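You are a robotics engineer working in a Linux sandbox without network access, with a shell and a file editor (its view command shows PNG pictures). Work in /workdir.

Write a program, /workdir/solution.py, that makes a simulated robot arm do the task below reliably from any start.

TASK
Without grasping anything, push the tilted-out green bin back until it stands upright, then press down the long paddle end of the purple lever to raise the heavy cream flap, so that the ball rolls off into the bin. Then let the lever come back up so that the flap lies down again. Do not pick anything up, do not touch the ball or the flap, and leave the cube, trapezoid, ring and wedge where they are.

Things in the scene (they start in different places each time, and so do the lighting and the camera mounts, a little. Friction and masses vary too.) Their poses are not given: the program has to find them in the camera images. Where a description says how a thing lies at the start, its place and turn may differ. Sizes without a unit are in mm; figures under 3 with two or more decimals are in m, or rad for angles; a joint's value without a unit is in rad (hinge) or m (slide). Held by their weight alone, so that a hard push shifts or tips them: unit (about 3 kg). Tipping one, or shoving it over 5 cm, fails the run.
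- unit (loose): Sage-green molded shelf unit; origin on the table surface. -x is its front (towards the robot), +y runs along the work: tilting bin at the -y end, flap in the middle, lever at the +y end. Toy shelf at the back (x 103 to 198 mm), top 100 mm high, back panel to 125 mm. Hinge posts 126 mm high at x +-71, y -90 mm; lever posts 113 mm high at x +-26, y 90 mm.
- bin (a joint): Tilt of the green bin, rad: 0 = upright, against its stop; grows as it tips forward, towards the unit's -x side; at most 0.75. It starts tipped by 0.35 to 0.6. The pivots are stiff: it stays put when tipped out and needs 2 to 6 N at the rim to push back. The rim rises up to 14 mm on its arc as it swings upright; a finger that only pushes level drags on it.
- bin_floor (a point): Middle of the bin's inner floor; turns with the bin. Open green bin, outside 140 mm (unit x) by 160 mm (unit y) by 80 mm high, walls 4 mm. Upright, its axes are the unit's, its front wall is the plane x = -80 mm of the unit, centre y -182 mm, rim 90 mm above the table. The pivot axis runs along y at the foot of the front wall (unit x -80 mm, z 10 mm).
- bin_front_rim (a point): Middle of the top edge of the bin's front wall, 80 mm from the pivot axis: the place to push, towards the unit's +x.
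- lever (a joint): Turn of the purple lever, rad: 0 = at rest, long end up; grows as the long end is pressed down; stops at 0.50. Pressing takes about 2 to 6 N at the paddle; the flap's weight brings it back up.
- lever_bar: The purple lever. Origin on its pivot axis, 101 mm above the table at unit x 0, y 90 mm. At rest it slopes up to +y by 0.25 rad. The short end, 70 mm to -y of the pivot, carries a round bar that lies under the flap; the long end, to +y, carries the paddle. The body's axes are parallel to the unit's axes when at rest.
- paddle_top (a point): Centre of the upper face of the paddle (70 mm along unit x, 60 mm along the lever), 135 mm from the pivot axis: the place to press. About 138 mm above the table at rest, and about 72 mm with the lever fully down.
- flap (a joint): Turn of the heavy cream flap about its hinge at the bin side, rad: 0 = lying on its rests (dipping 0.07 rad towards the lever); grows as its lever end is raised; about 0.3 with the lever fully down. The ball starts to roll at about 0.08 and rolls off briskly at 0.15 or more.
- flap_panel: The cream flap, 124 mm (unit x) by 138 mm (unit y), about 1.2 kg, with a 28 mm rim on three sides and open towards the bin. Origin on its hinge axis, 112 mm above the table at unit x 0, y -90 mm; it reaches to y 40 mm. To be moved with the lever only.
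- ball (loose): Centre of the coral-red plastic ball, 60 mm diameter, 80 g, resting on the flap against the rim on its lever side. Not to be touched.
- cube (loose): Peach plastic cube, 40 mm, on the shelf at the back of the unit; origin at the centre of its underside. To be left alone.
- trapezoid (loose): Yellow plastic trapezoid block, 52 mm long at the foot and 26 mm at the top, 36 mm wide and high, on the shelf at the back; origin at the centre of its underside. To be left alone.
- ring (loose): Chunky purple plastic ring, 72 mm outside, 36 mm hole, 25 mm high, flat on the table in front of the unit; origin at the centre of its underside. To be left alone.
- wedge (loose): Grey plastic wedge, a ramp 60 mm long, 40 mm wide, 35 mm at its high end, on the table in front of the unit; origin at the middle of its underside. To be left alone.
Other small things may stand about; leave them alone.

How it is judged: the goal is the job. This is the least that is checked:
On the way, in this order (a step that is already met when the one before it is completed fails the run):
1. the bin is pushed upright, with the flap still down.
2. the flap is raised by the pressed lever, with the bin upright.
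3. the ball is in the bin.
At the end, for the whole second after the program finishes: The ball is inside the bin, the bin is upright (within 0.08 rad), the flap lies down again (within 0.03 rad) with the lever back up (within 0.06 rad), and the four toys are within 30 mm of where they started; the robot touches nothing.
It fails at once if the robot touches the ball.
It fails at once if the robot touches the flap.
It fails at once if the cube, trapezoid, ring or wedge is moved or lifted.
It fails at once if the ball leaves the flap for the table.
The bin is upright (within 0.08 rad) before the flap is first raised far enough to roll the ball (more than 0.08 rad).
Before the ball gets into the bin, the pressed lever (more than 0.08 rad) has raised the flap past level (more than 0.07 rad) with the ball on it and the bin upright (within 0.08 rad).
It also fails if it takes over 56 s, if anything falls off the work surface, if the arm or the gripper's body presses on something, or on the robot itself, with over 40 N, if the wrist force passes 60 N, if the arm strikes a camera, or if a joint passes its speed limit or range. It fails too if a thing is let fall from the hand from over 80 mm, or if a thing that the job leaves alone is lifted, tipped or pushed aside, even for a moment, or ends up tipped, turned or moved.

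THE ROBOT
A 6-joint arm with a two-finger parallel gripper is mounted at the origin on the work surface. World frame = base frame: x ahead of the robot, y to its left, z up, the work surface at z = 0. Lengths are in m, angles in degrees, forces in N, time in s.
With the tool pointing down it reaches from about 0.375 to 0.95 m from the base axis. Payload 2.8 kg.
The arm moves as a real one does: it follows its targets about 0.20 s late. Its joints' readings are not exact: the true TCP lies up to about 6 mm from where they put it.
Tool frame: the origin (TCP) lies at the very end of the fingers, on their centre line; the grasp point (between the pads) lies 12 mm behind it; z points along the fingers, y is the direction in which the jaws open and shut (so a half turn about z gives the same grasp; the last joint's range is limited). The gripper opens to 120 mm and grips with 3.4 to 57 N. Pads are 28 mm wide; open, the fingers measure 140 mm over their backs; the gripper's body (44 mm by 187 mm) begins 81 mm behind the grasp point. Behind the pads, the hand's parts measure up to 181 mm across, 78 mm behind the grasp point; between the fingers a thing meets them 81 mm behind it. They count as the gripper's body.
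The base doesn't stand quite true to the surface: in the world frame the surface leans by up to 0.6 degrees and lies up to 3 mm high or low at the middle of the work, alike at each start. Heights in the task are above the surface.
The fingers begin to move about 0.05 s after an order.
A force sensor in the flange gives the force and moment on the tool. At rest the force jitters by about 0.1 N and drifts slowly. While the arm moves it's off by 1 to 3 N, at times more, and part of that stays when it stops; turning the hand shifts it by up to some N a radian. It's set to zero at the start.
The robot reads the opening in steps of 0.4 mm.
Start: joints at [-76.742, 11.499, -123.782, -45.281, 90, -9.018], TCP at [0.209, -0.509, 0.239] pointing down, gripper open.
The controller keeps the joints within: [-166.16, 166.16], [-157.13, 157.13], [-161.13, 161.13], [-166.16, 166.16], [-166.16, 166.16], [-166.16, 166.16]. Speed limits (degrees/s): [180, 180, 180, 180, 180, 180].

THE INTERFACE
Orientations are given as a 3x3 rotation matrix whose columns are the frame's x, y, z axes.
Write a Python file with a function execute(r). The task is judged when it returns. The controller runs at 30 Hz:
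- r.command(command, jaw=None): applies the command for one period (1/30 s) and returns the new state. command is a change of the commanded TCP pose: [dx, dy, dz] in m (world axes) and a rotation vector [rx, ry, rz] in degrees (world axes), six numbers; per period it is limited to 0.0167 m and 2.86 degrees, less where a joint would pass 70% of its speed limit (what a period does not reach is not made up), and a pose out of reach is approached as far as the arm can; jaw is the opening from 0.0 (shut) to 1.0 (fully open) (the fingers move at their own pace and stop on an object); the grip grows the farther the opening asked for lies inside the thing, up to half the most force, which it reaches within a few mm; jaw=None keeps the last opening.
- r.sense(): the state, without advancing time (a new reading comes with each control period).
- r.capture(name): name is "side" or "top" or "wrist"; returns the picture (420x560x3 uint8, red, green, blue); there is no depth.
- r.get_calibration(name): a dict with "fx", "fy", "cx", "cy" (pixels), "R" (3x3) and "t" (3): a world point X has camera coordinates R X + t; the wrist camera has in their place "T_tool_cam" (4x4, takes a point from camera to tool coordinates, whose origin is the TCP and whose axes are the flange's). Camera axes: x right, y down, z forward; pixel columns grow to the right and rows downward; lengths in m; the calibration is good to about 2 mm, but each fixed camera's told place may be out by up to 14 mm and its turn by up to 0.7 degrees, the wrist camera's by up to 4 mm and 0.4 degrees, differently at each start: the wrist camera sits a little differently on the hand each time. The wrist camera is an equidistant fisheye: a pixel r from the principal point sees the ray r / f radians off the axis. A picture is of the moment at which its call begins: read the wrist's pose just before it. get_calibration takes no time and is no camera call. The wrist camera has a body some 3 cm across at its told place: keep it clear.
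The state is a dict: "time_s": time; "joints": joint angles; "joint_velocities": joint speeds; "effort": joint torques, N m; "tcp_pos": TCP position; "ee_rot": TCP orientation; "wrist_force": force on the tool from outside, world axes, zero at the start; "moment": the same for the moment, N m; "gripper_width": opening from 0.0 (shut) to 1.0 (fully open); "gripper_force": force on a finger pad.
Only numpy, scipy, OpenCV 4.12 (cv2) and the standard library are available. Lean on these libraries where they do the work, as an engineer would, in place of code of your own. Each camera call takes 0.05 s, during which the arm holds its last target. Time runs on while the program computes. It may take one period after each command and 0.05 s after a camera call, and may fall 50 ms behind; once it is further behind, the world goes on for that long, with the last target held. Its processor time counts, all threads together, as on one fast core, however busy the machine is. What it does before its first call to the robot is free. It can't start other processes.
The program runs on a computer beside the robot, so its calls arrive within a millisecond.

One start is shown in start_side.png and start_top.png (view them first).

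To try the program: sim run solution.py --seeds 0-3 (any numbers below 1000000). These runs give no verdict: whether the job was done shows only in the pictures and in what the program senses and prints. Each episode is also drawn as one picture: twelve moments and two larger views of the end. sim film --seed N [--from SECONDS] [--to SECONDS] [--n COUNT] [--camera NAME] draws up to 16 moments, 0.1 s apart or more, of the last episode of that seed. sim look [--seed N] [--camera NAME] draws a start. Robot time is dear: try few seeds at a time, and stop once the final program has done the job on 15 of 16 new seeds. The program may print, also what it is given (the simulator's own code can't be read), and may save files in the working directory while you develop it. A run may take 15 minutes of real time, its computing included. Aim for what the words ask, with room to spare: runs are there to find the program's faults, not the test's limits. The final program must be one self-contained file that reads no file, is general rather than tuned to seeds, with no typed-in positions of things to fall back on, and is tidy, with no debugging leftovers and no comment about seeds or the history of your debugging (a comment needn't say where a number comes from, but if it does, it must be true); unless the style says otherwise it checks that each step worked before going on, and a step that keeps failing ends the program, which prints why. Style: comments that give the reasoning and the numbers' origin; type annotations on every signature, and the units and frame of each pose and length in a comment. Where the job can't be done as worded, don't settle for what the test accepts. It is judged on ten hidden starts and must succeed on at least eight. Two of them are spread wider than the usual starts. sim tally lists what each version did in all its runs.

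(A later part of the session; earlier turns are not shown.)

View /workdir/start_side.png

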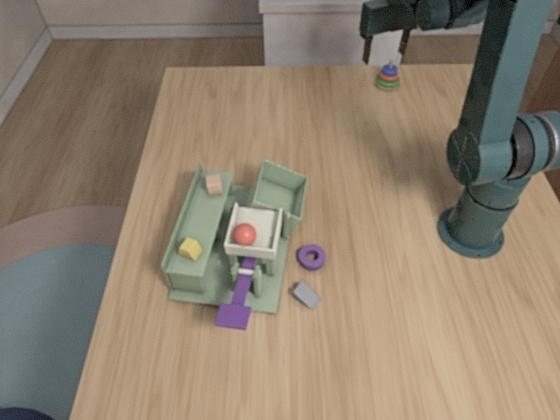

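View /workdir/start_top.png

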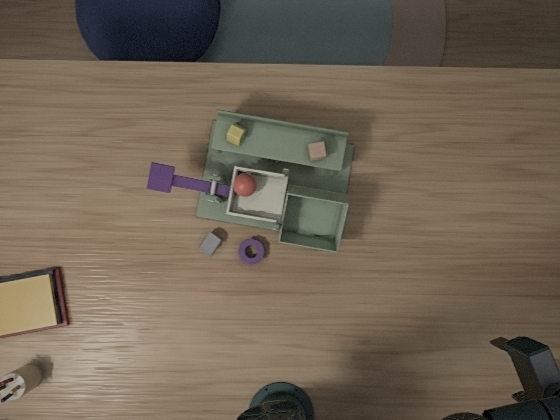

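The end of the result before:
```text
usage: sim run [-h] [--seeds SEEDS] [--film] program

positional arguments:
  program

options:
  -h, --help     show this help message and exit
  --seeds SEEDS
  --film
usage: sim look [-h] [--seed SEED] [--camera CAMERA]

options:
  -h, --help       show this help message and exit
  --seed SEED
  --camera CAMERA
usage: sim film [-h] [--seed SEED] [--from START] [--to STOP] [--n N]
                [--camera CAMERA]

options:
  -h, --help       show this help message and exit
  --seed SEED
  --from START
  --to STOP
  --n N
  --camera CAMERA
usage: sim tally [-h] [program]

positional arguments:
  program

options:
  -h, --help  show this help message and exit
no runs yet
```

```bash
cd /workdir; mkdir -p dev; cat > dev/probe.py <<'E'
import numpy as np, cv2, pickle, glob
def execute(r):
    s=r.sense()
    d={'s':s}
    for n in ('side','top','wrist'):
        d[n]=r.capture(n); d[n+'_cal']=r.get_calibration(n)
        print(n,d[n+'_cal'])
    print(s)
    k=len(glob.glob('/workdir/dev/p_*.pkl'))
    import os
    pickle.dump(d,open('/workdir/dev/p_%d_%d.pkl'%(k,int(d['top'].sum())%10000),'wb'))
E
time sim run dev/probe.py --seeds 0; ls dev pics; for s in 1 2 3; do sim look --seed $s; done; ls pics
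```

```text
seed 0: ran (1.45 s)
  peaks (forces smoothed over 0.04 s; joint_speed as a share of its limit): {'wrist_N': 1.06, 'joint_speed': 0.01}
  printed:
    side {'fx': 440.26288177271505, 'fy': 440.26288177271505, 'cx': 279.90255518145386, 'cy': 211.93939677738663, 'R': array([[-0.99743909, -0.07051746,  0.01193923],
           [-0.06152985,  0.76096124, -0.6458731 ],
           [ 0.03646004, -0.6449537 , -0.76335142]]), 't': array([0.55940693, 0.09007369, 1.19694003])}
    top {'fx': 439.65439450927096, 'fy': 439.65439450927096, 'cx': 280.1328486055642, 'cy': 218.40644306443582, 'R': array([[-0.01306119, -0.99990616,  0.0041329 ],
           [-0.99681619,  0.01269546, -0.07871668],
           [ 0.07865683, -0.00514787, -0.99688846]]), 't': array([0.01150517, 0.57351076, 1.20186042])}
    wrist {'fx': 325.19226210127806, 'fy': 325.19226210127806, 'cx': 280.13210612836633, 'cy': 212.2760739940973, 'T_tool_cam': array([[-6.43727842e-04, -9.62314042e-01, -2.71939829e-01,
             7.52771276e-02],
           [ 9.99999785e-01, -6.52492679e-04, -5.81924213e-05,
             1.02127911e-02],
           [-1.21439364e-04, -2.71939808e-01,  9.62314255e-01,
            -1.63312258e-01],
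           [ 0.00000000e+00,  0.00000000e+00,  0.00000000e+00,
             1.00000000e+00]])}
    {'time_s': 0.0, 'joints': array([ -76.74123227,   11.78616247, -124.16643108,  -45.00570067,
             90.00125486,   -9.02084242]), 'joint_velocities': array([ 0.0237702 ,  0.79817346, -1.53293041,  0.91576554, -0.2712859 ,
           -0.00682161]), 'effort': array([-1.16125824e-01, -2.32650277e+01,  1.52141033e+01, -3.80275211e+00,
            2.81757668e-03,  1.82862050e-03]), 'tcp_pos': array([ 0.20736602, -0.50404874,  0.23178884]), 'ee_rot': array([[ 0.37909596, -0.92534969, -0.00376883],
           [-0.92521348, -0.37910569,  0.01609016],
           [-0.01631781, -0.00261275, -0.99986344]]), 'wrist_force': array([0., 0., 0.]), 'moment': array([-4.75420733e-05, -6.68932160e-04,  4.04644020e-04]), 'gripper_force': 0.0, 'gripper_width': 0.9997834776815455}
1 run
dev:
p_0_131.pkl
probe.py

pics:
picture: /workdir/pics/look_1.png
picture: /workdir/pics/look_2.png
picture: /workdir/pics/look_3.png
look_1.png
look_2.png
look_3.png

real	0m2.907s
user	0m0.031s
sys	0m0.004s
```

View /workdir/pics/look_1.png

View /workdir/pics/look_2.png

View /workdir/pics/look_3.png

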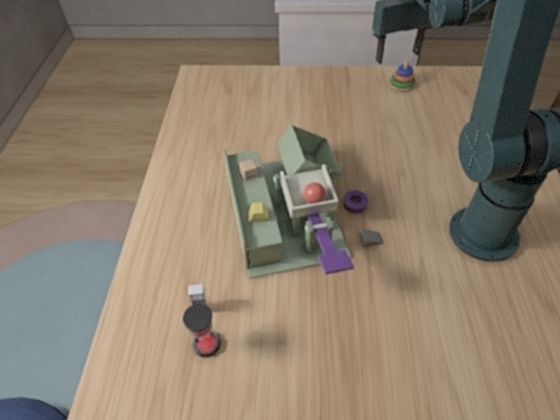

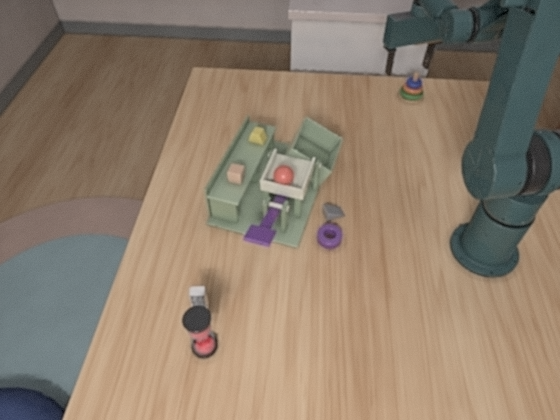

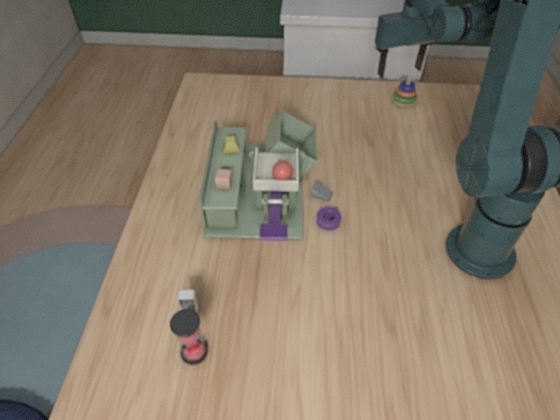

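```bash
cd /workdir; for s in $(seq 0 15); do sim look --seed $s --camera top >/dev/null; done; ls pics; cat > dev/mont.py <<'E'
import cv2,numpy as np,sys
def mont(ims,c):
    while len(ims)%c: ims.append(np.zeros_like(ims[0]))
    return np.vstack([np.hstack(ims[i:i+c]) for i in range(0,len(ims),c)])
if __name__=='__main__':
    cv2.imwrite(sys.argv[1],mont([cv2.imread(f) for f in sys.argv[3:]],int(sys.argv[2])))
E
python3 dev/mont.py dev/m.png 4 $(ls -t pics/* | head -16 | tac)
```

View /workdir/dev/m.png

```text
look_1.png
look_10.png
look_11.png
look_12.png
look_13.png
look_14.png
look_15.png
look_16.png
look_17.png
look_18.png
look_19.png
look_2.png
look_3.png
look_4.png
look_5.png
look_6.png
look_7.png
look_8.png
look_9.png
```

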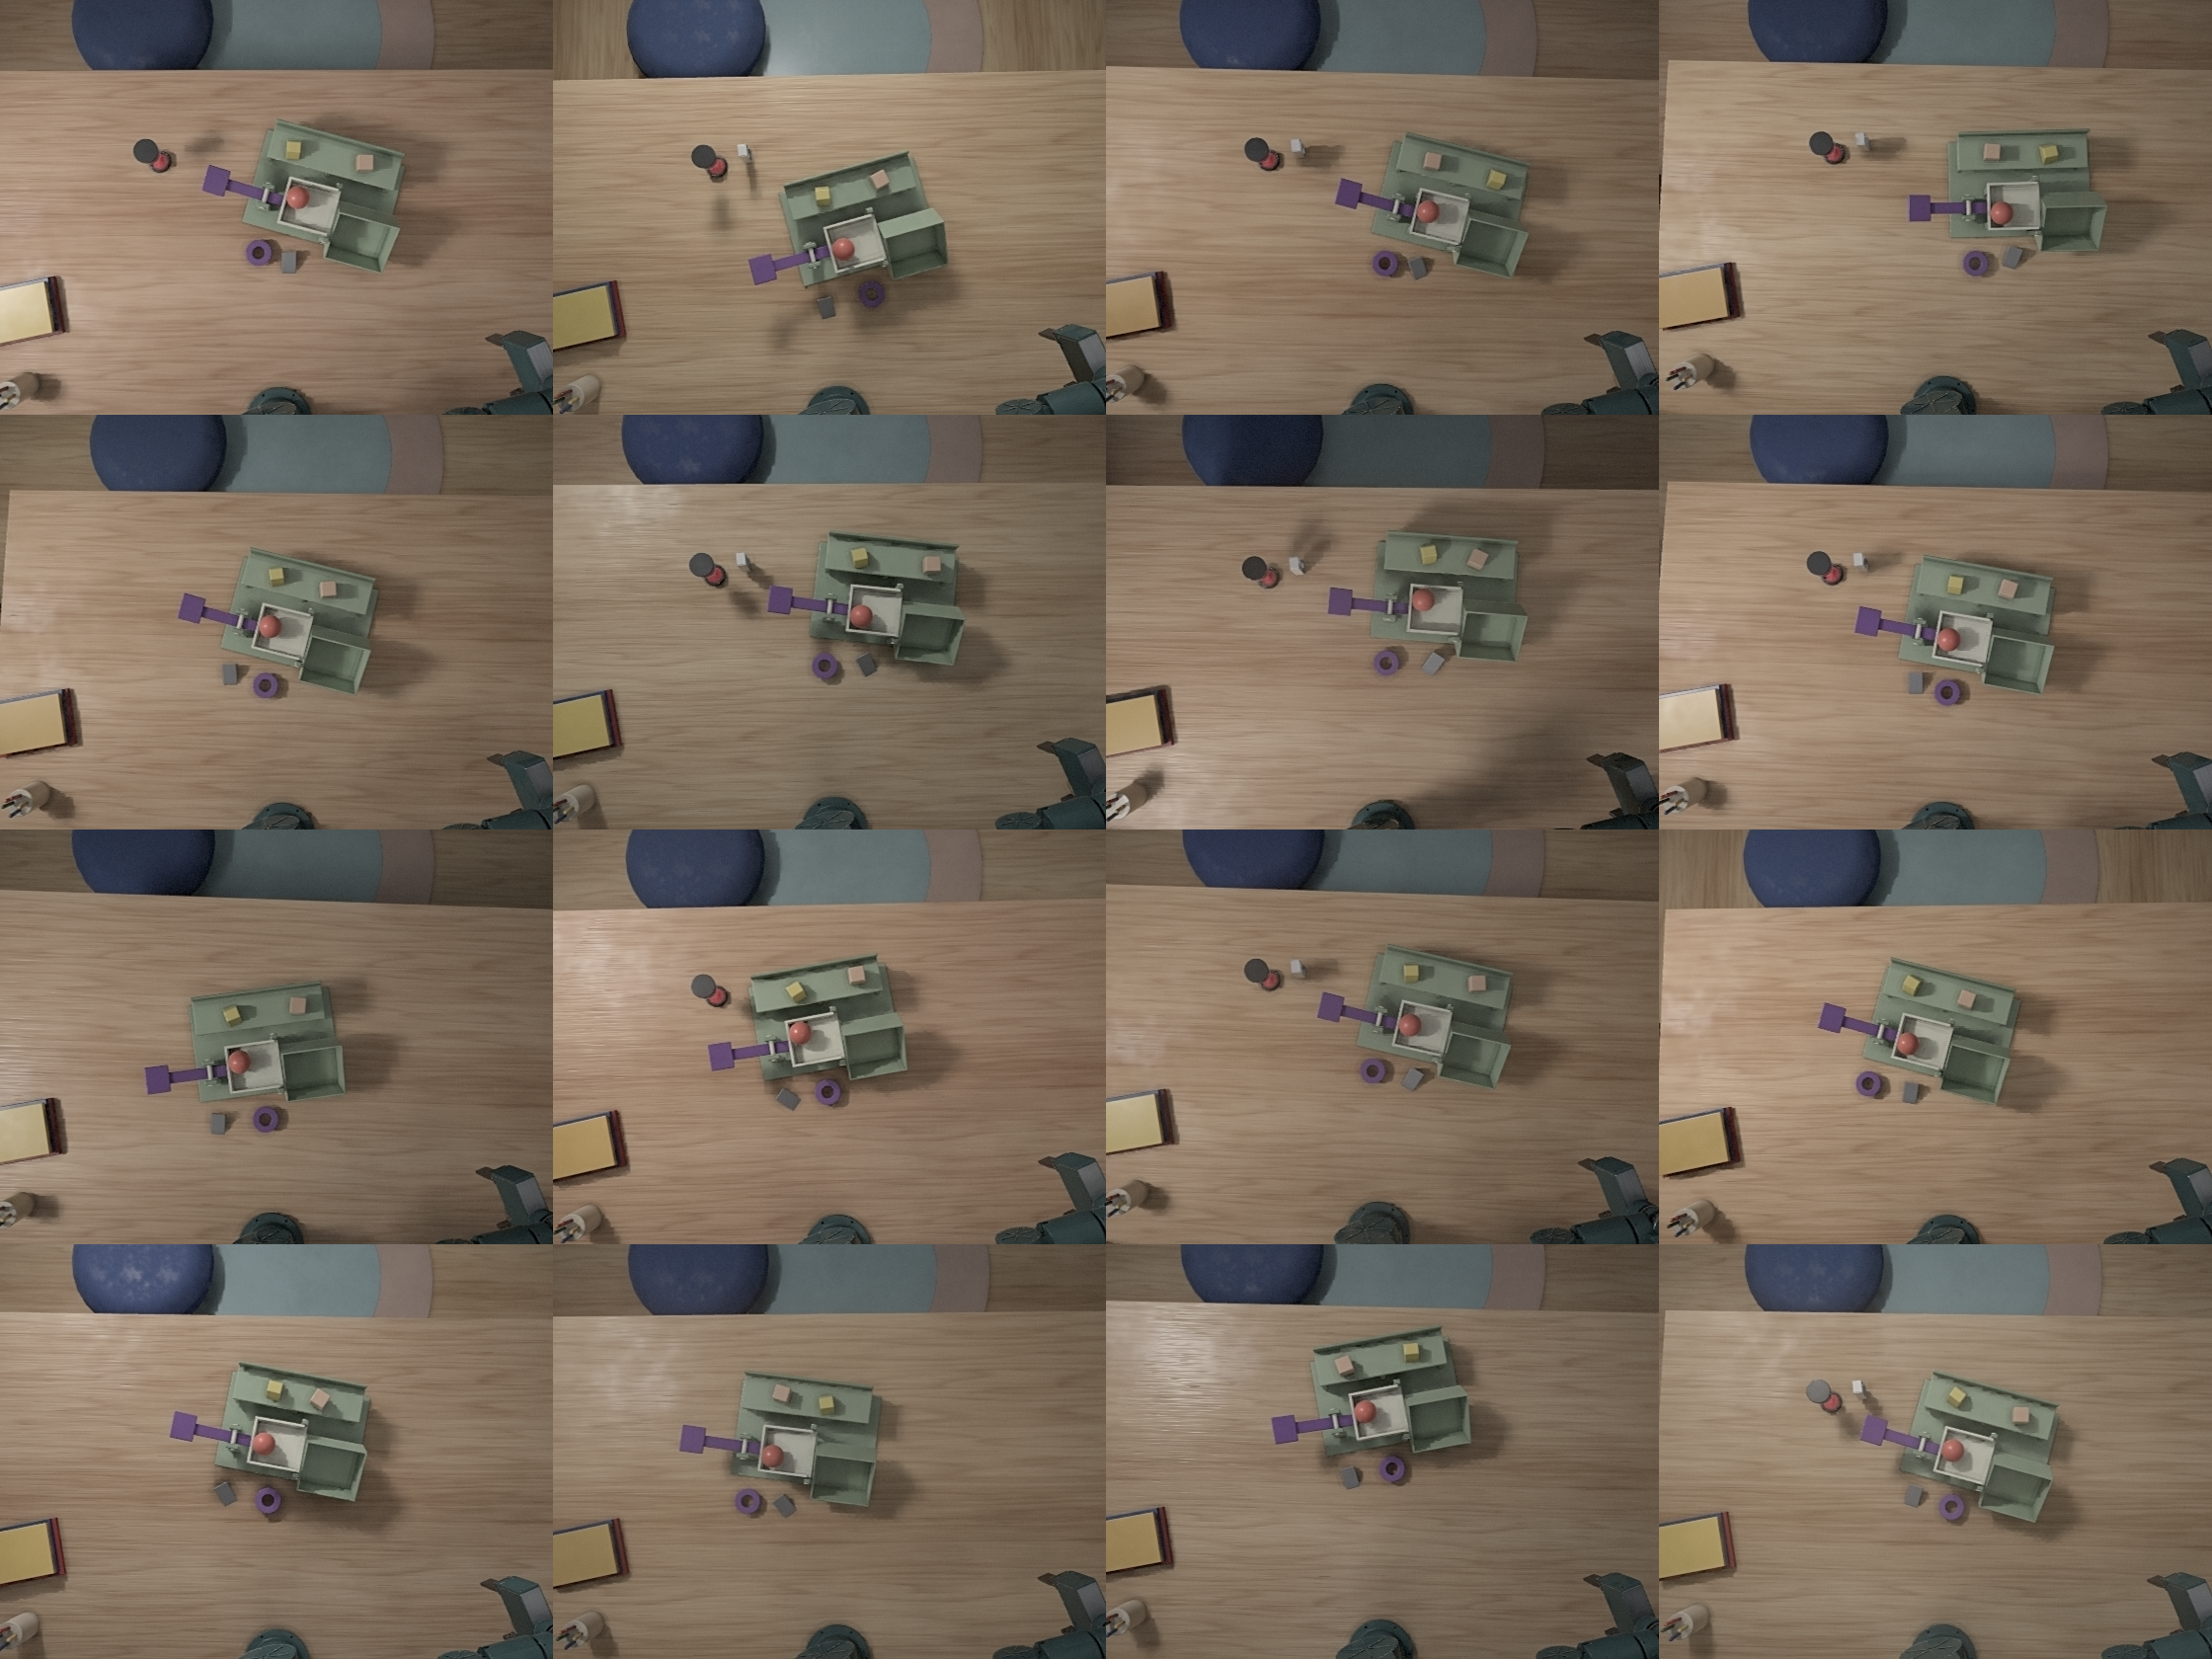

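```bash
cd /workdir; cat > dev/c1.py <<'E'
import cv2,numpy as np,pickle,glob
from mont import mont
ims=[]
for i in range(4,20):
    im=cv2.imread(f'/workdir/pics/look_{i}.png')
    h=cv2.cvtColor(cv2.GaussianBlur(im,(0,0),0.8),cv2.COLOR_BGR2HSV)
    H,S,V=[h[...,k].astype(int) for k in range(3)]
    pur=(H>125)&(H<160)&(S>70)&(V>25)
    gr=(H>30)&(H<75)&(S>25)
    red=((H<7)|(H>172))&(S>125)
    o=im//3; o[pur]=(255,0,255); o[gr]=(0,200,0); o[red]=(0,0,255)
    ims.append(o[60:340,100:460])
cv2.imwrite('m.png',mont(ims,4))
d=pickle.load(open(glob.glob('p_0*')[0],'rb'))
cv2.imwrite('m2.png',np.hstack([cv2.resize(d['top'][100:300,180:420,::-1],None,fx=4,fy=4,interpolation=cv2.INTER_CUBIC),cv2.resize(d['side'][120:320,100:340,::-1],None,fx=4,fy=4,interpolation=cv2.INTER_CUBIC)]))
E
cd dev; python3 c1.py
```

View /workdir/dev/m.png

View /workdir/dev/m2.png

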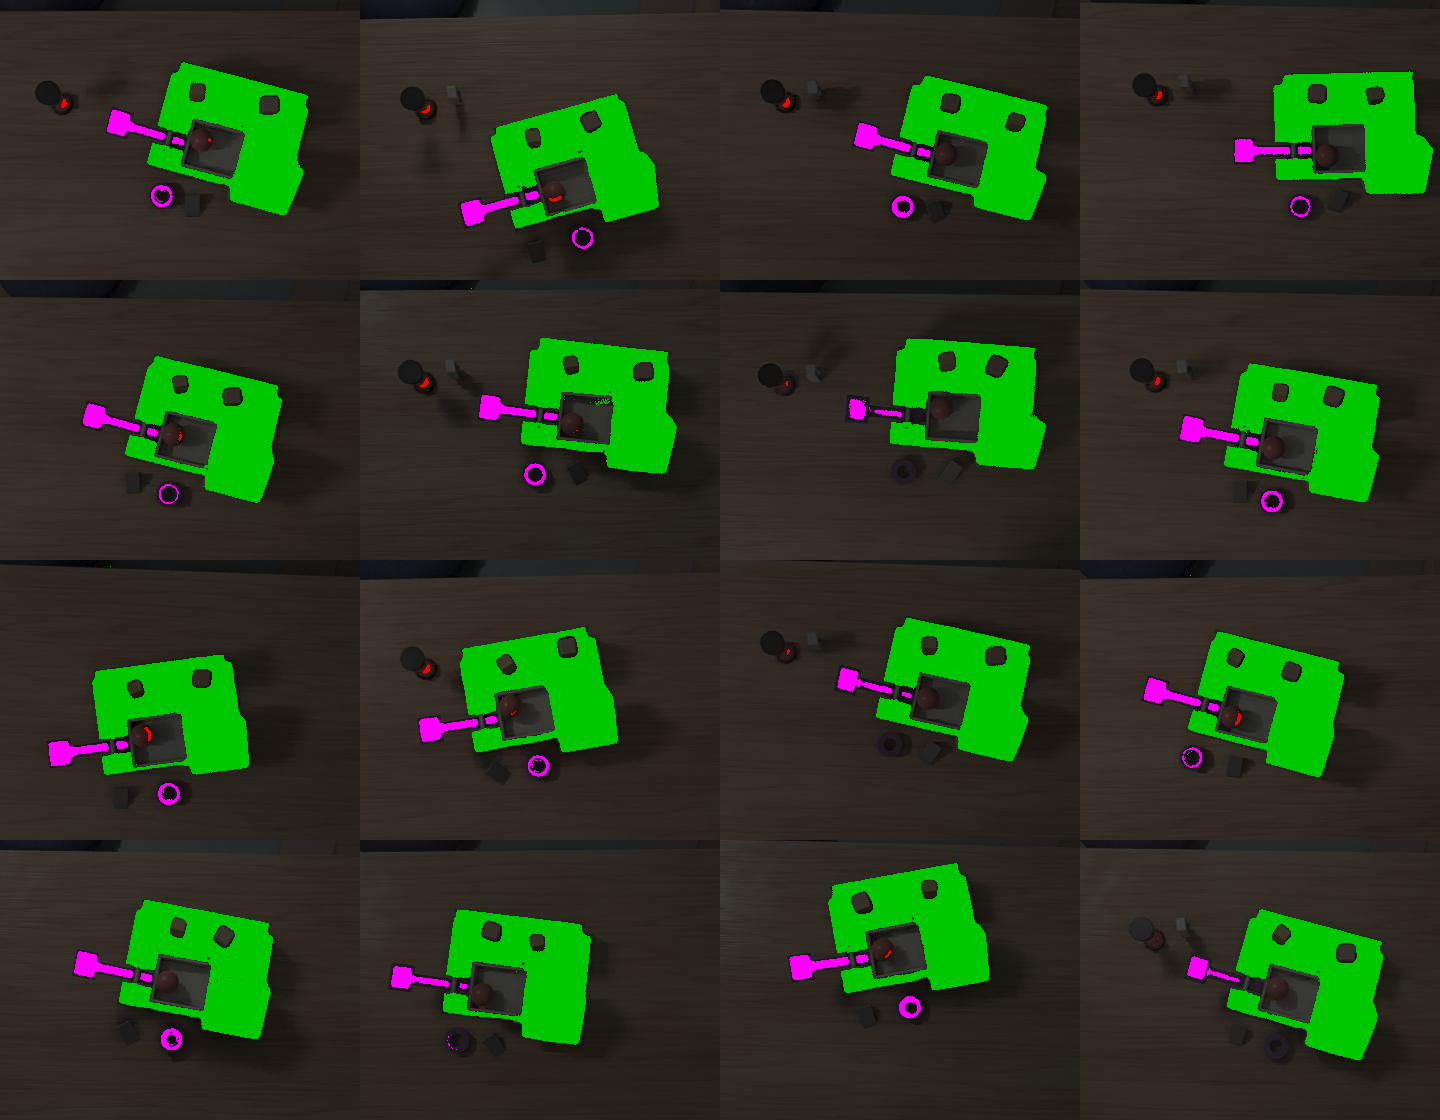

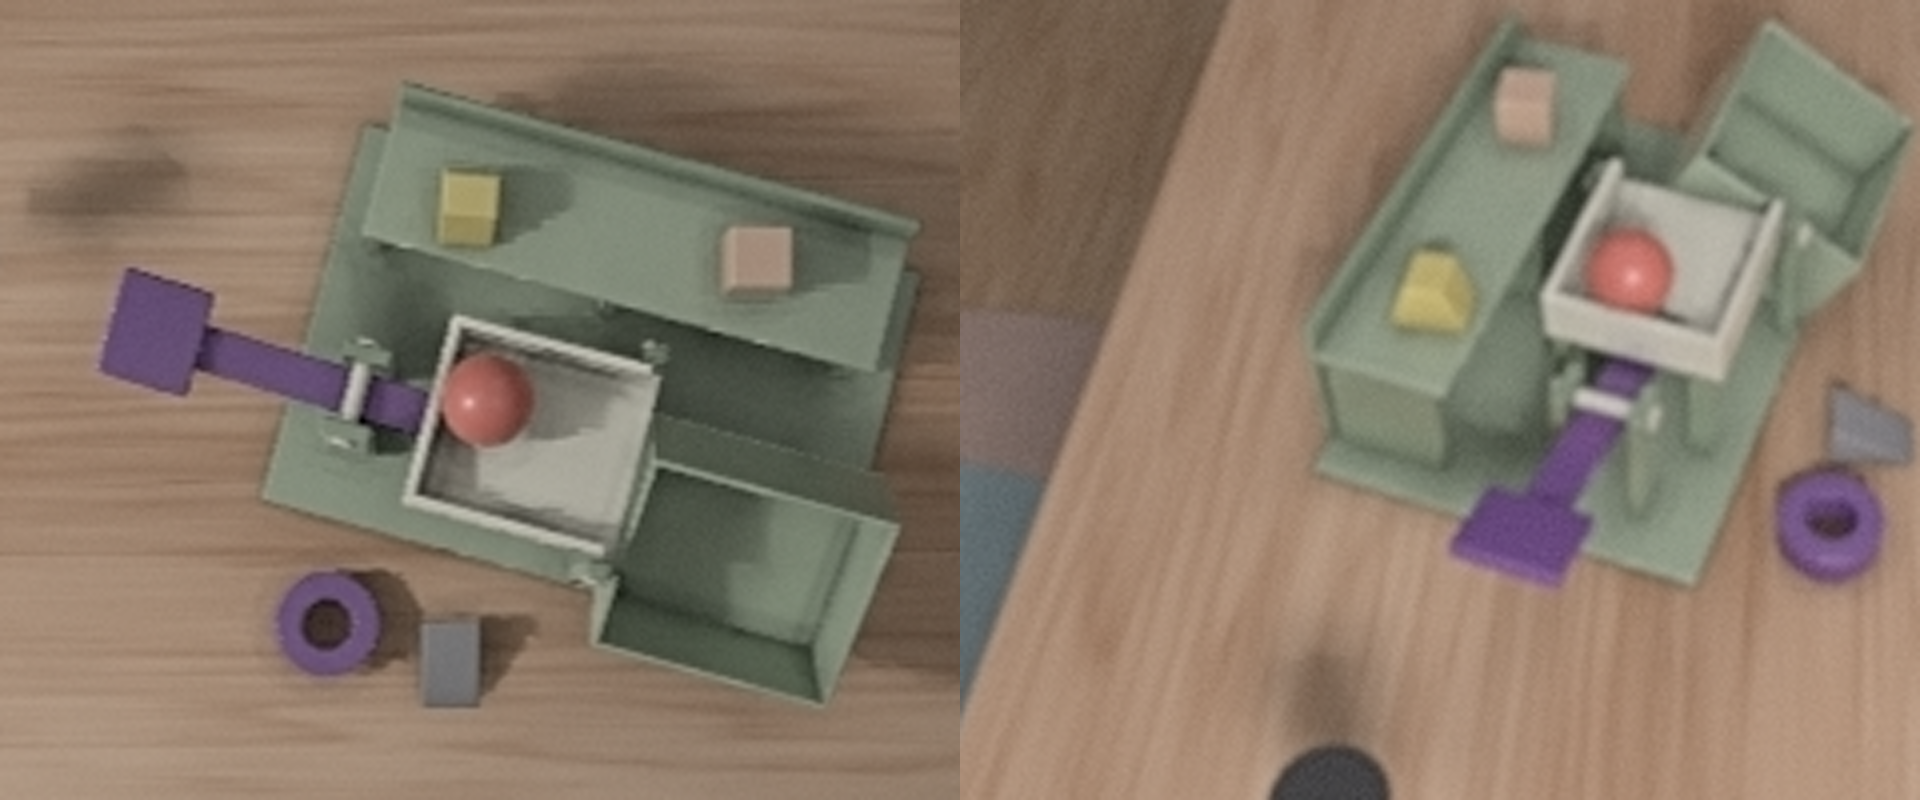

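```bash
cd /workdir; cat > dev/probe2.py <<'E'
import numpy as np, cv2, pickle, glob
from scipy.spatial.transform import Rotation as Rot
def back(cal,uv,z):
    R,t=cal['R'],cal['t']; o=-R.T@t
    d=np.c_[(uv[:,0]-cal['cx'])/cal['fx'],(uv[:,1]-cal['cy'])/cal['fy'],np.ones(len(uv))]@R
    return o+d*((z-o[2])/d[:,2])[:,None]
def coarse(im,cal):
    h=cv2.cvtColor(cv2.GaussianBlur(im,(0,0),0.8),cv2.COLOR_RGB2HSV)
    m=cv2.inRange(h,(122,45,20),(165,255,255))
    dt=cv2.distanceTransform(m,cv2.DIST_L2,5)
    n,lab=cv2.connectedComponents(m)
    k=lab.flat[dt.argmax()]
    v,u=np.nonzero(lab==k); P=back(cal,np.c_[u,v],0.13)[:,:2]
    v,u=np.nonzero((dt>0.75*dt.max())&(lab==k)); pad=back(cal,np.c_[u,v],0.138)[:,:2].mean(0)
    y=pad-P[np.linalg.norm(P-pad,axis=1)>0.06].mean(0); y/=np.linalg.norm(y)
    return pad-0.22*y,np.arctan2(-y[0],y[1])
def execute(r):
    D={'views':[]}
    for n in ('side','top'): D[n]=r.capture(n)
    for n in ('side','top','wrist'): D[n+'_cal']=r.get_calibration(n)
    o,yaw=coarse(D['top'],D['top_cal']); print(o,np.degrees(yaw)); D['coarse']=(o,yaw)
    Ru=Rot.from_euler('z',yaw).as_matrix(); Rt=Ru@np.diag([1,-1,-1.])
    log=[]
    def go(p,R,v=0.3):
        s=r.sense(); d=p-s['tcp_pos']; w=Rot.from_matrix(R@s['ee_rot'].T).as_rotvec(degrees=True)
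        n=int(30*1.5*max(np.linalg.norm(d)/v,np.linalg.norm(w)/60,0.3))
        t=np.linspace(0,1,n+1)
        for a in np.diff(t*t*(3-2*t)): log.append(r.command(np.r_[d*a,w*a],0.0))
        for i in range(18): log.append(r.command(np.zeros(6)))
        s=r.sense(); print(round(s['time_s'],2),(s['tcp_pos']-p).round(4),Rot.from_matrix(R@s['ee_rot'].T).as_rotvec(degrees=True).round(2),s['wrist_force'].round(2),s['joints'].round(0))
    for p in [(-0.12,-0.18,0.28),(-0.02,-0.18,0.24),(0.0,0,0.32),(0.0,0.2,0.24)]:
        go(np.r_[o,0]+Ru@p,Rt)
        s=r.sense(); D['views'].append((s,r.capture('wrist')))
    D['log']=log
    pickle.dump(D,open('/workdir/dev/q_%d.pkl'%(int(D['top'].sum())%10000),'wb'))
E
sim run dev/probe2.py --seeds 0-1; sim run dev/probe2.py --seeds 6; cd dev; python3 -c "
import pickle,glob,cv2
from mont import mont
ims=[]
for f in sorted(glob.glob('q_*')):
    print(f); ims+=[v[1][...,::-1] for v in pickle.load(open(f,'rb'))['views']]
cv2.imwrite('m.png',mont(ims,4))"
```

View /workdir/dev/m.png

```text
seed 0: ran (8.47 s)
  peaks (forces smoothed over 0.04 s; joint_speed as a share of its limit): {'wrist_N': 1.54, 'joint_speed': 0.25}
  printed:
    [ 0.59194156 -0.05224758] -17.078090219459067
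    2.6 [ 0.0008 -0.0046  0.0064] [0.43 0.79 0.03] [-4.11 -1.24 -0.04] [ -35.   -5. -133.  -38.   90.  -18.]
    3.78 [-0.      0.0006 -0.0002] [-0.12 -0.02 -0.04] [-4.61 -1.45 -0.35] [ -32.   13. -121.  -44.   90.  -15.]
    5.4 [ 0.     -0.0007 -0.0003] [ 0.07 -0.02  0.05] [-4.52 -1.15 -0.29] [ -13.    9. -111.  -30.   90.    4.]
    7.12 [ 0.0001 -0.0004  0.0004] [0.07 0.03 0.  ] [-4.81 -0.99  0.25] [   5.   24. -105.  -39.   90.   22.]
seed 1: ran (8.6 s)
  peaks (forces smoothed over 0.04 s; joint_speed as a share of its limit): {'wrist_N': 1.67, 'joint_speed': 0.22}
  printed:
    [ 0.47287352 -0.01286158] 14.377905317173603
    2.73 [ 0.0008 -0.0045  0.006 ] [-0.07  0.83  0.02] [ 0.15  4.65 -0.18] [ -40.   -6. -133.  -38.   91.  -54.]
    3.92 [-0.0001  0.0001  0.0004] [-0.03  0.02 -0.02] [0.5  5.16 0.36] [ -30.    9. -126.  -45.   90.  -45.]
    5.53 [ 0.0001 -0.0003 -0.0007] [ 0.02 -0.04  0.03] [1.32 4.13 0.98] [ -12.   -7. -128.  -30.   90.  -26.]
    7.25 [ 0.0004 -0.0001  0.0007] [0.02 0.07 0.  ] [0.66 3.75 0.78] [  12.   -0. -137.  -47.   90.   -2.]
seed 0 drawn, picture: /workdir/pics/film_3_0.png
seed 1 drawn, picture: /workdir/pics/film_3_1.png
2 run
seed 6: ran (8.33 s)
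  peaks (forces smoothed over 0.04 s; joint_speed as a share of its limit): {'wrist_N': 1.63, 'joint_speed': 0.21}
  printed:
    [ 0.61617044 -0.10985561] -4.778616987541879
    2.47 [ 0.0007 -0.0045  0.0059] [0.2  0.8  0.03] [-3.4  -0.53  0.68] [ -39.    8. -120.  -38.   90.  -35.]
    3.65 [-0.0001  0.0003  0.0002] [-0.05 -0.01 -0.03] [-3.19 -0.99 -0.04] [ -34.   22. -108.  -40.   90.  -29.]
    5.27 [ 0.0001 -0.0005 -0.0004] [ 0.04 -0.01  0.04] [-3.87 -1.51  0.22] [ -18.   13. -105.  -29.   90.  -13.]
    6.98 [ 0.0001 -0.0003  0.0004] [0.05 0.02 0.01] [-2.99 -0.62  0.56] [   0.   21. -109.  -41.   90.    5.]
seed 6 drawn, picture: /workdir/pics/film_4_6.png
1 run
q_131.pkl
q_3329.pkl
q_3416.pkl
```

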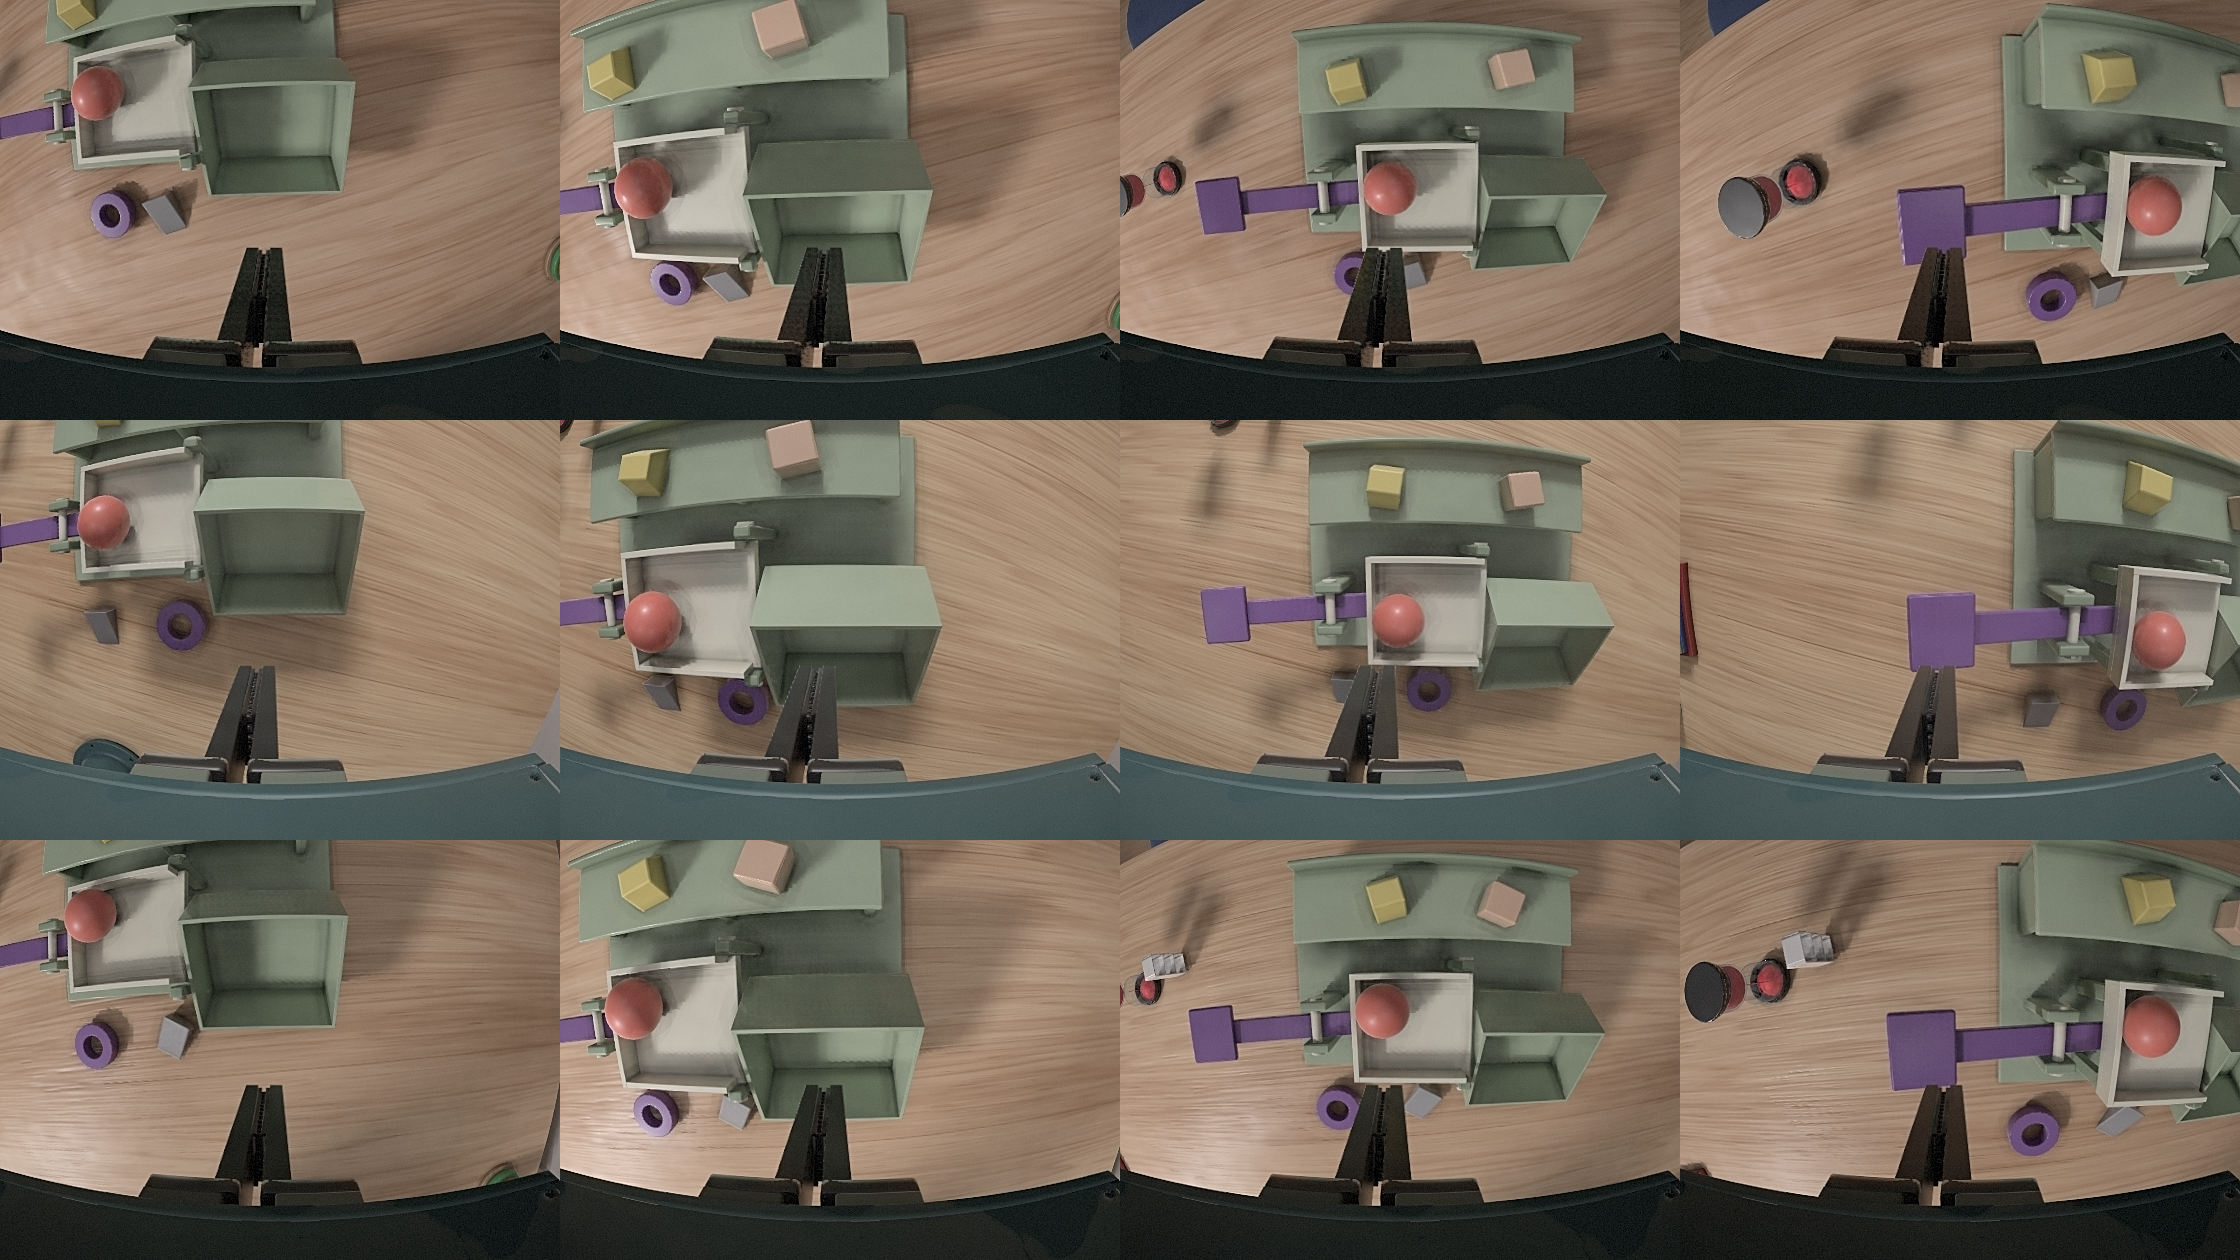

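```bash
cd /workdir; mkdir -p dev/looks; for s in $(seq 100 179); do f=$(sim look --seed $s --camera top | awk '{print $2}'); mv $f dev/looks/$s.png; done
cd dev; cat > c2.py <<'E'
import pickle,glob,cv2,numpy as np
from probe2 import coarse
cal=pickle.load(open('q_131.pkl','rb'))['top_cal']
out=[]
for f in sorted(glob.glob('looks/*')):
    o,yaw=coarse(cv2.imread(f)[...,::-1].copy(),cal)
    c,s=np.cos(yaw),np.sin(yaw); R=np.array([[c,-s],[s,c]])
    out.append([int(f[6:9]),*o,np.degrees(yaw),np.linalg.norm(o+R@[-.16,-.182]),np.linalg.norm(o+R@[0,.22])])
out=np.array(out); np.set_printoptions(suppress=True,precision=3)
print(out.min(0),out.max(0)); print(out[np.argsort(out[:,4])[:8]])
# planar kinematics from the logs
L=[s for f in glob.glob('q_*') for s in pickle.load(open(f,'rb'))['log']]
q=np.radians([s['joints'] for s in L]); P=np.array([s['tcp_pos'] for s in L])
rad=P[:,0]*np.cos(q[:,0])+P[:,1]*np.sin(q[:,0]); lat=-P[:,0]*np.sin(q[:,0])+P[:,1]*np.cos(q[:,0])
a=q[:,1];b=q[:,1]-q[:,2]
A=np.c_[np.sin(a),np.sin(b),np.ones(len(a))]; x=np.linalg.lstsq(A,rad)[0]; print(x,np.std(A@x-rad),lat.mean(),lat.std())
A=np.c_[np.cos(a),np.cos(b),np.ones(len(a))]; x=np.linalg.lstsq(A,P[:,2])[0]; print(x,np.std(A@x-P[:,2]))
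D=pickle.load(open('q_131.pkl','rb'))
cv2.imwrite('m.png',cv2.resize(D['views'][2][1][:300,:,::-1],None,fx=3.5,fy=3.5,interpolation=cv2.INTER_CUBIC))
for s in D['log'][:130:4]: print(round(s['time_s'],2),s['tcp_pos'],s['wrist_force'])
E
python3 c2.py
```

View /workdir/dev/m.png

```text
[100.      0.442  -0.167 -17.12    0.338   0.432] [179.      0.668   0.112  14.802   0.591   0.738]
[[112.      0.529   0.026 -17.12    0.338   0.639]
 [130.      0.469  -0.061  -4.381   0.374   0.511]
 [146.      0.549   0.104  -6.554   0.374   0.659]
 [150.      0.497  -0.042  -6.701   0.377   0.552]
 [167.      0.568   0.058 -11.755   0.384   0.671]
 [156.      0.547  -0.021 -13.454   0.384   0.628]
 [174.      0.547   0.112  -2.259   0.385   0.647]
 [173.      0.535   0.047  -1.789   0.392   0.604]]
[0.413 0.374 0.198] 0.0015562318310268347 0.08659112578889196 0.0007243780048734122
[0.448 0.373 0.064] 0.0014190861431669652
0.13 [ 0.207 -0.504  0.232] [-0.226 -0.584  0.619]
0.27 [ 0.207 -0.505  0.232] [-0.37  -0.72   0.572]
0.4 [ 0.21  -0.503  0.235] [-0.753 -1.138  0.951]
0.53 [ 0.218 -0.492  0.238] [-0.855  0.283 -1.096]
0.67 [ 0.231 -0.475  0.243] [-1.448 -0.305  0.156]
0.8 [ 0.248 -0.452  0.248] [-1.836 -0.255 -0.475]
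0.93 [ 0.268 -0.426  0.253] [-2.062 -1.006 -1.109]
1.07 [ 0.289 -0.396  0.258] [-2.185  0.578  0.117]
1.2 [ 0.311 -0.363  0.263] [-1.287  0.5   -0.643]
1.33 [ 0.334 -0.331  0.268] [-3.935 -0.155 -0.343]
1.47 [ 0.356 -0.299  0.273] [-3.223 -0.362 -0.144]
1.6 [ 0.376 -0.268  0.277] [-3.066  0.492 -0.004]
1.73 [ 0.392 -0.24   0.278] [-2.692 -0.081 -0.17 ]
1.87 [ 0.406 -0.218  0.28 ] [-3.612 -0.359 -0.249]
2.0 [ 0.416 -0.203  0.283] [-4.517 -0.67  -0.519]
2.13 [ 0.422 -0.196  0.286] [-4.086 -0.607 -0.268]
2.27 [ 0.424 -0.194  0.287] [-5.132 -1.134  0.241]
2.4 [ 0.425 -0.194  0.288] [-4.671 -0.96  -0.656]
2.53 [ 0.425 -0.194  0.287] [-4.839 -1.413  0.075]
2.72 [ 0.425 -0.193  0.286] [-4.097 -0.654 -0.477]
2.85 [ 0.428 -0.194  0.284] [-5.433 -1.718  0.961]
2.98 [ 0.446 -0.198  0.275] [-5.482 -1.389  0.989]
3.12 [ 0.475 -0.206  0.261] [-4.051 -1.015 -0.176]
3.25 [ 0.502 -0.213  0.246] [-3.26  -1.592  0.378]
3.38 [ 0.514 -0.216  0.239] [-3.873 -1.01  -0.421]
3.52 [ 0.518 -0.217  0.239] [-4.751 -0.448 -0.099]
3.65 [ 0.52  -0.217  0.24 ] [-4.703 -0.977 -0.545]
3.78 [ 0.52  -0.218  0.24 ] [-4.61  -1.454 -0.348]
3.97 [ 0.52  -0.218  0.24 ] [-4.97  -1.418 -0.478]
4.1 [ 0.524 -0.213  0.241] [-4.308 -2.784  0.104]
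4.23 [ 0.53  -0.195  0.248] [-4.784 -3.173 -0.344]
4.37 [ 0.543 -0.169  0.262] [-5.435 -1.491 -0.672]
4.5 [ 0.557 -0.137  0.277] [-4.375 -1.642 -0.652]
```

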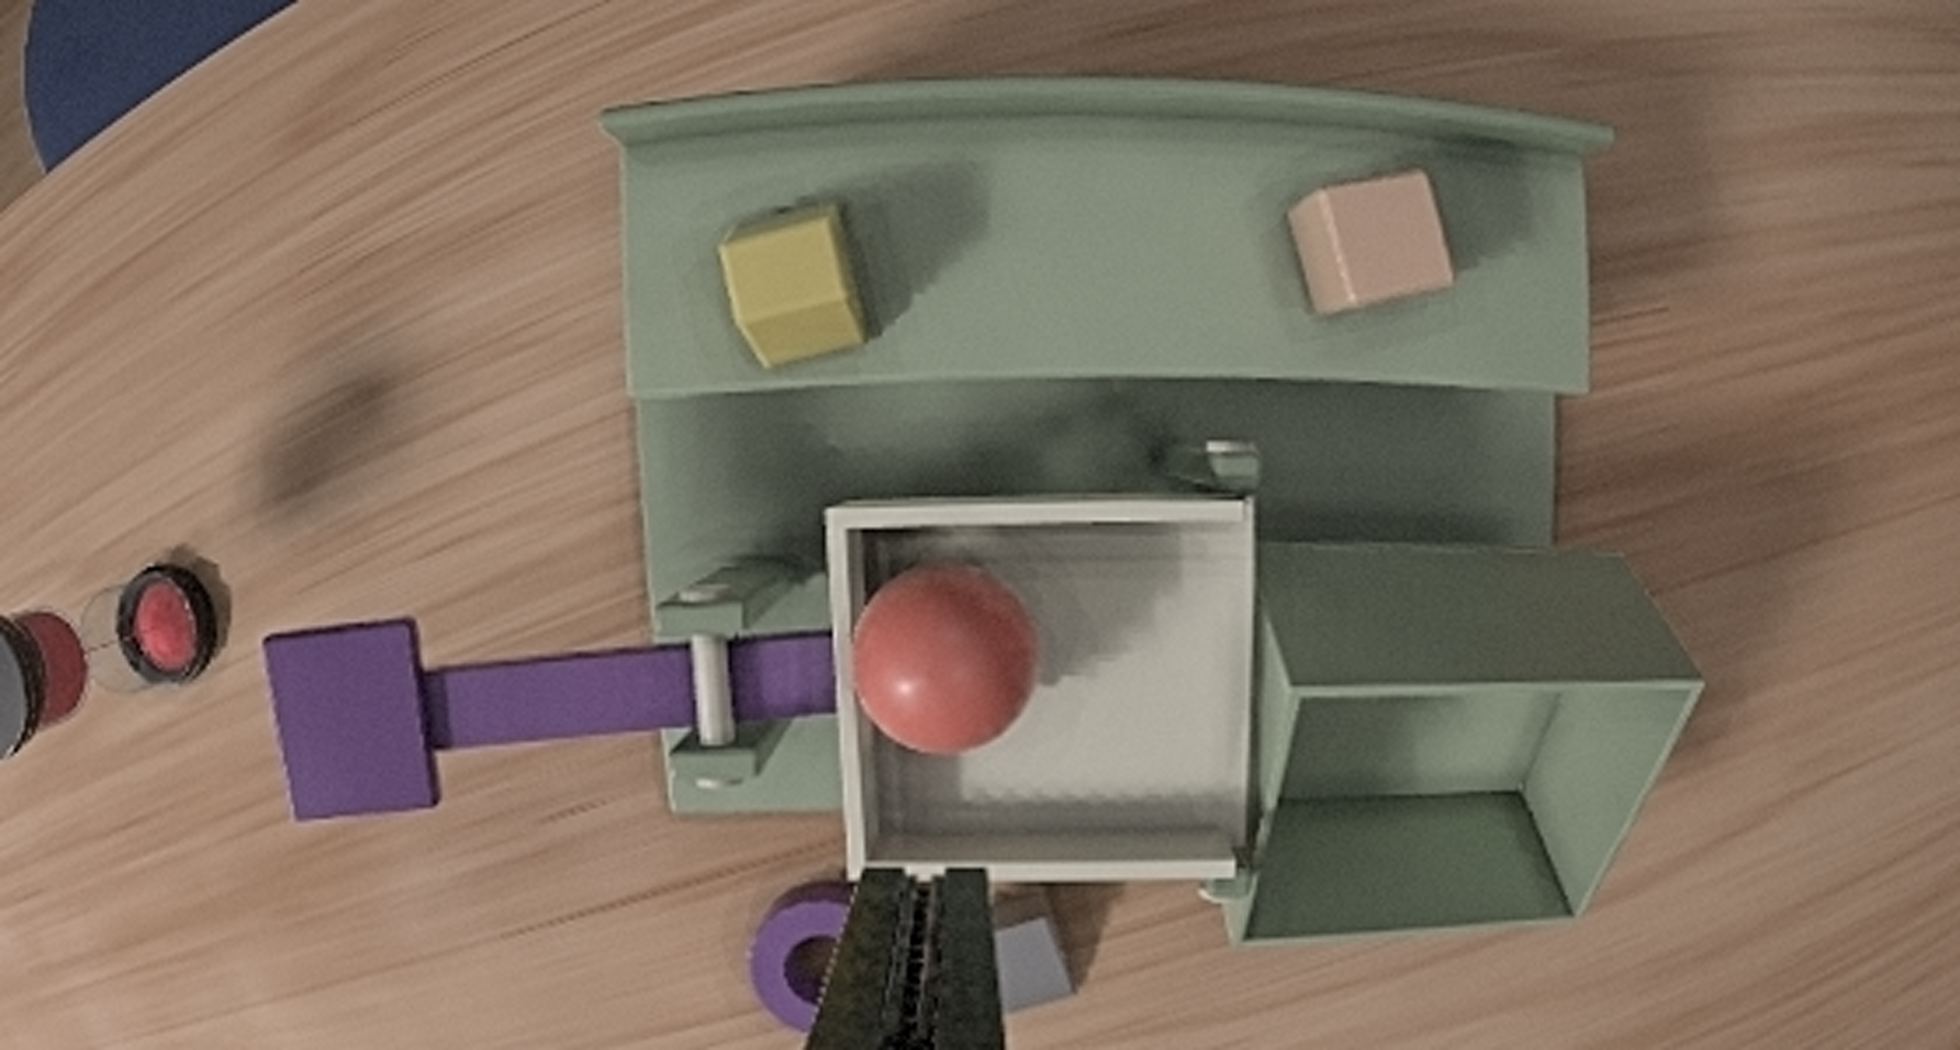

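View /workdir/pics/film_3_1.png

```bash
cd /workdir/dev; cat > kin.py <<'E'
import pickle,glob,numpy as np
np.set_printoptions(suppress=True,precision=4)
L=[s for f in glob.glob('q_*') for s in pickle.load(open(f,'rb'))['log']]
q=np.radians([s['joints'] for s in L]); P=np.array([s['tcp_pos'] for s in L])
rad=P[:,0]*np.cos(q[:,0])+P[:,1]*np.sin(q[:,0])
a=q[:,1];b=q[:,1]-q[:,2]; c=b-q[:,3]
print(np.degrees(c).min(),np.degrees(c).max())
o=np.ones(len(a));z=0*o
rows=[np.c_[np.sin(a),np.sin(b),np.cos(b),np.sin(c),np.cos(c),o,z],np.c_[np.cos(a),np.cos(b),-np.sin(b),np.cos(c),-np.sin(c),z,o]]
A=np.vstack(rows);y=np.r_[rad,P[:,2]]
x=np.linalg.lstsq(A,y)[0];print(x,np.std(A@x-y))
E
python3 kin.py
```

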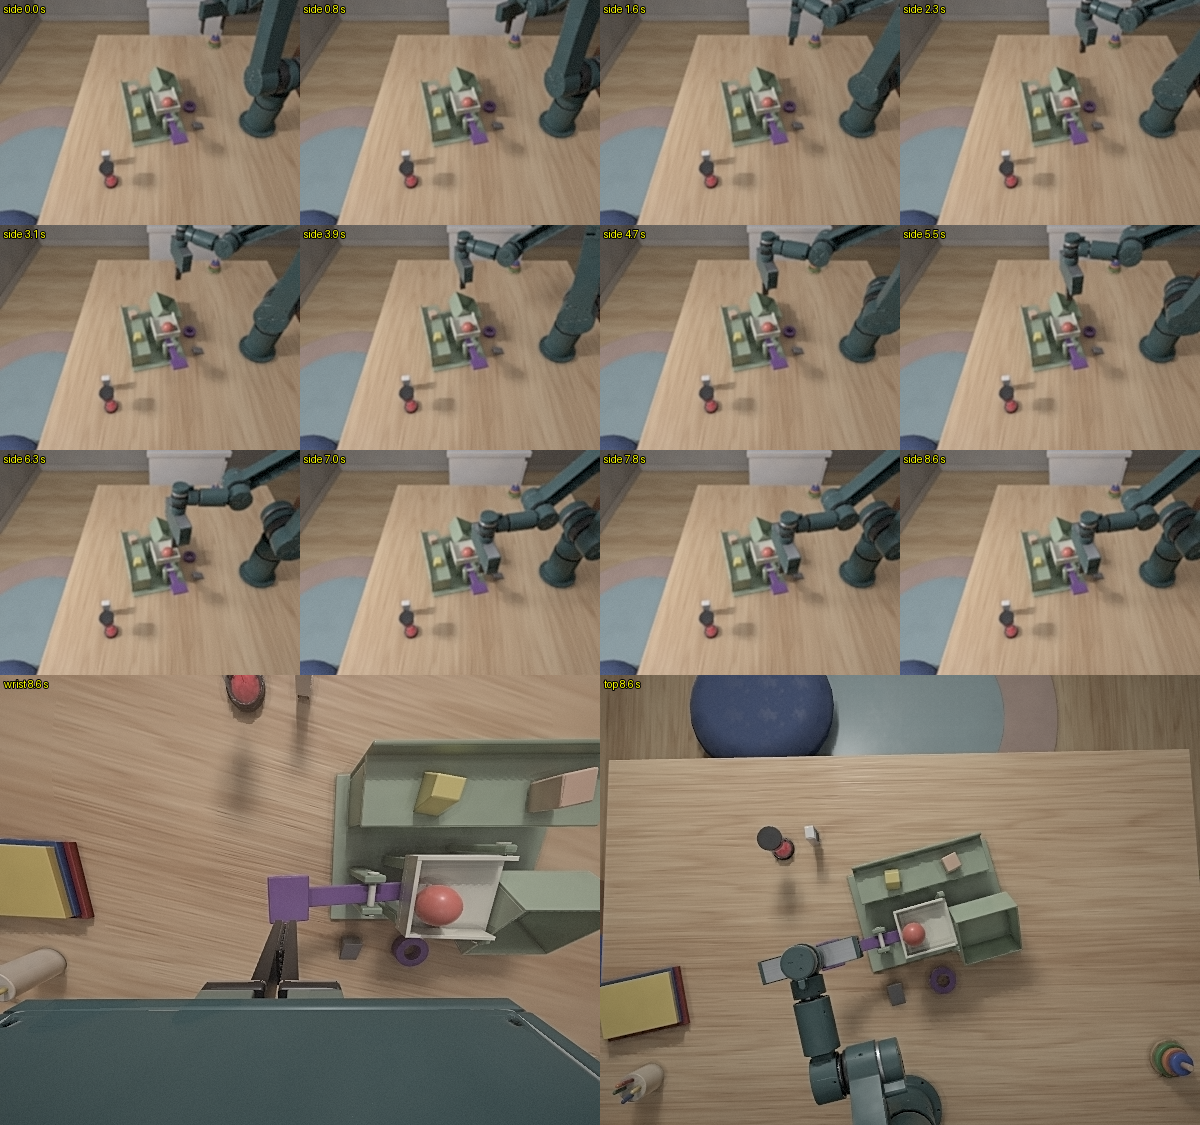

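```text
147.70755771983875 183.50851719631092
[ 0.4177  0.635   0.1824 -0.1614  0.0086  0.1501  0.2463] 0.001077487265889388
```

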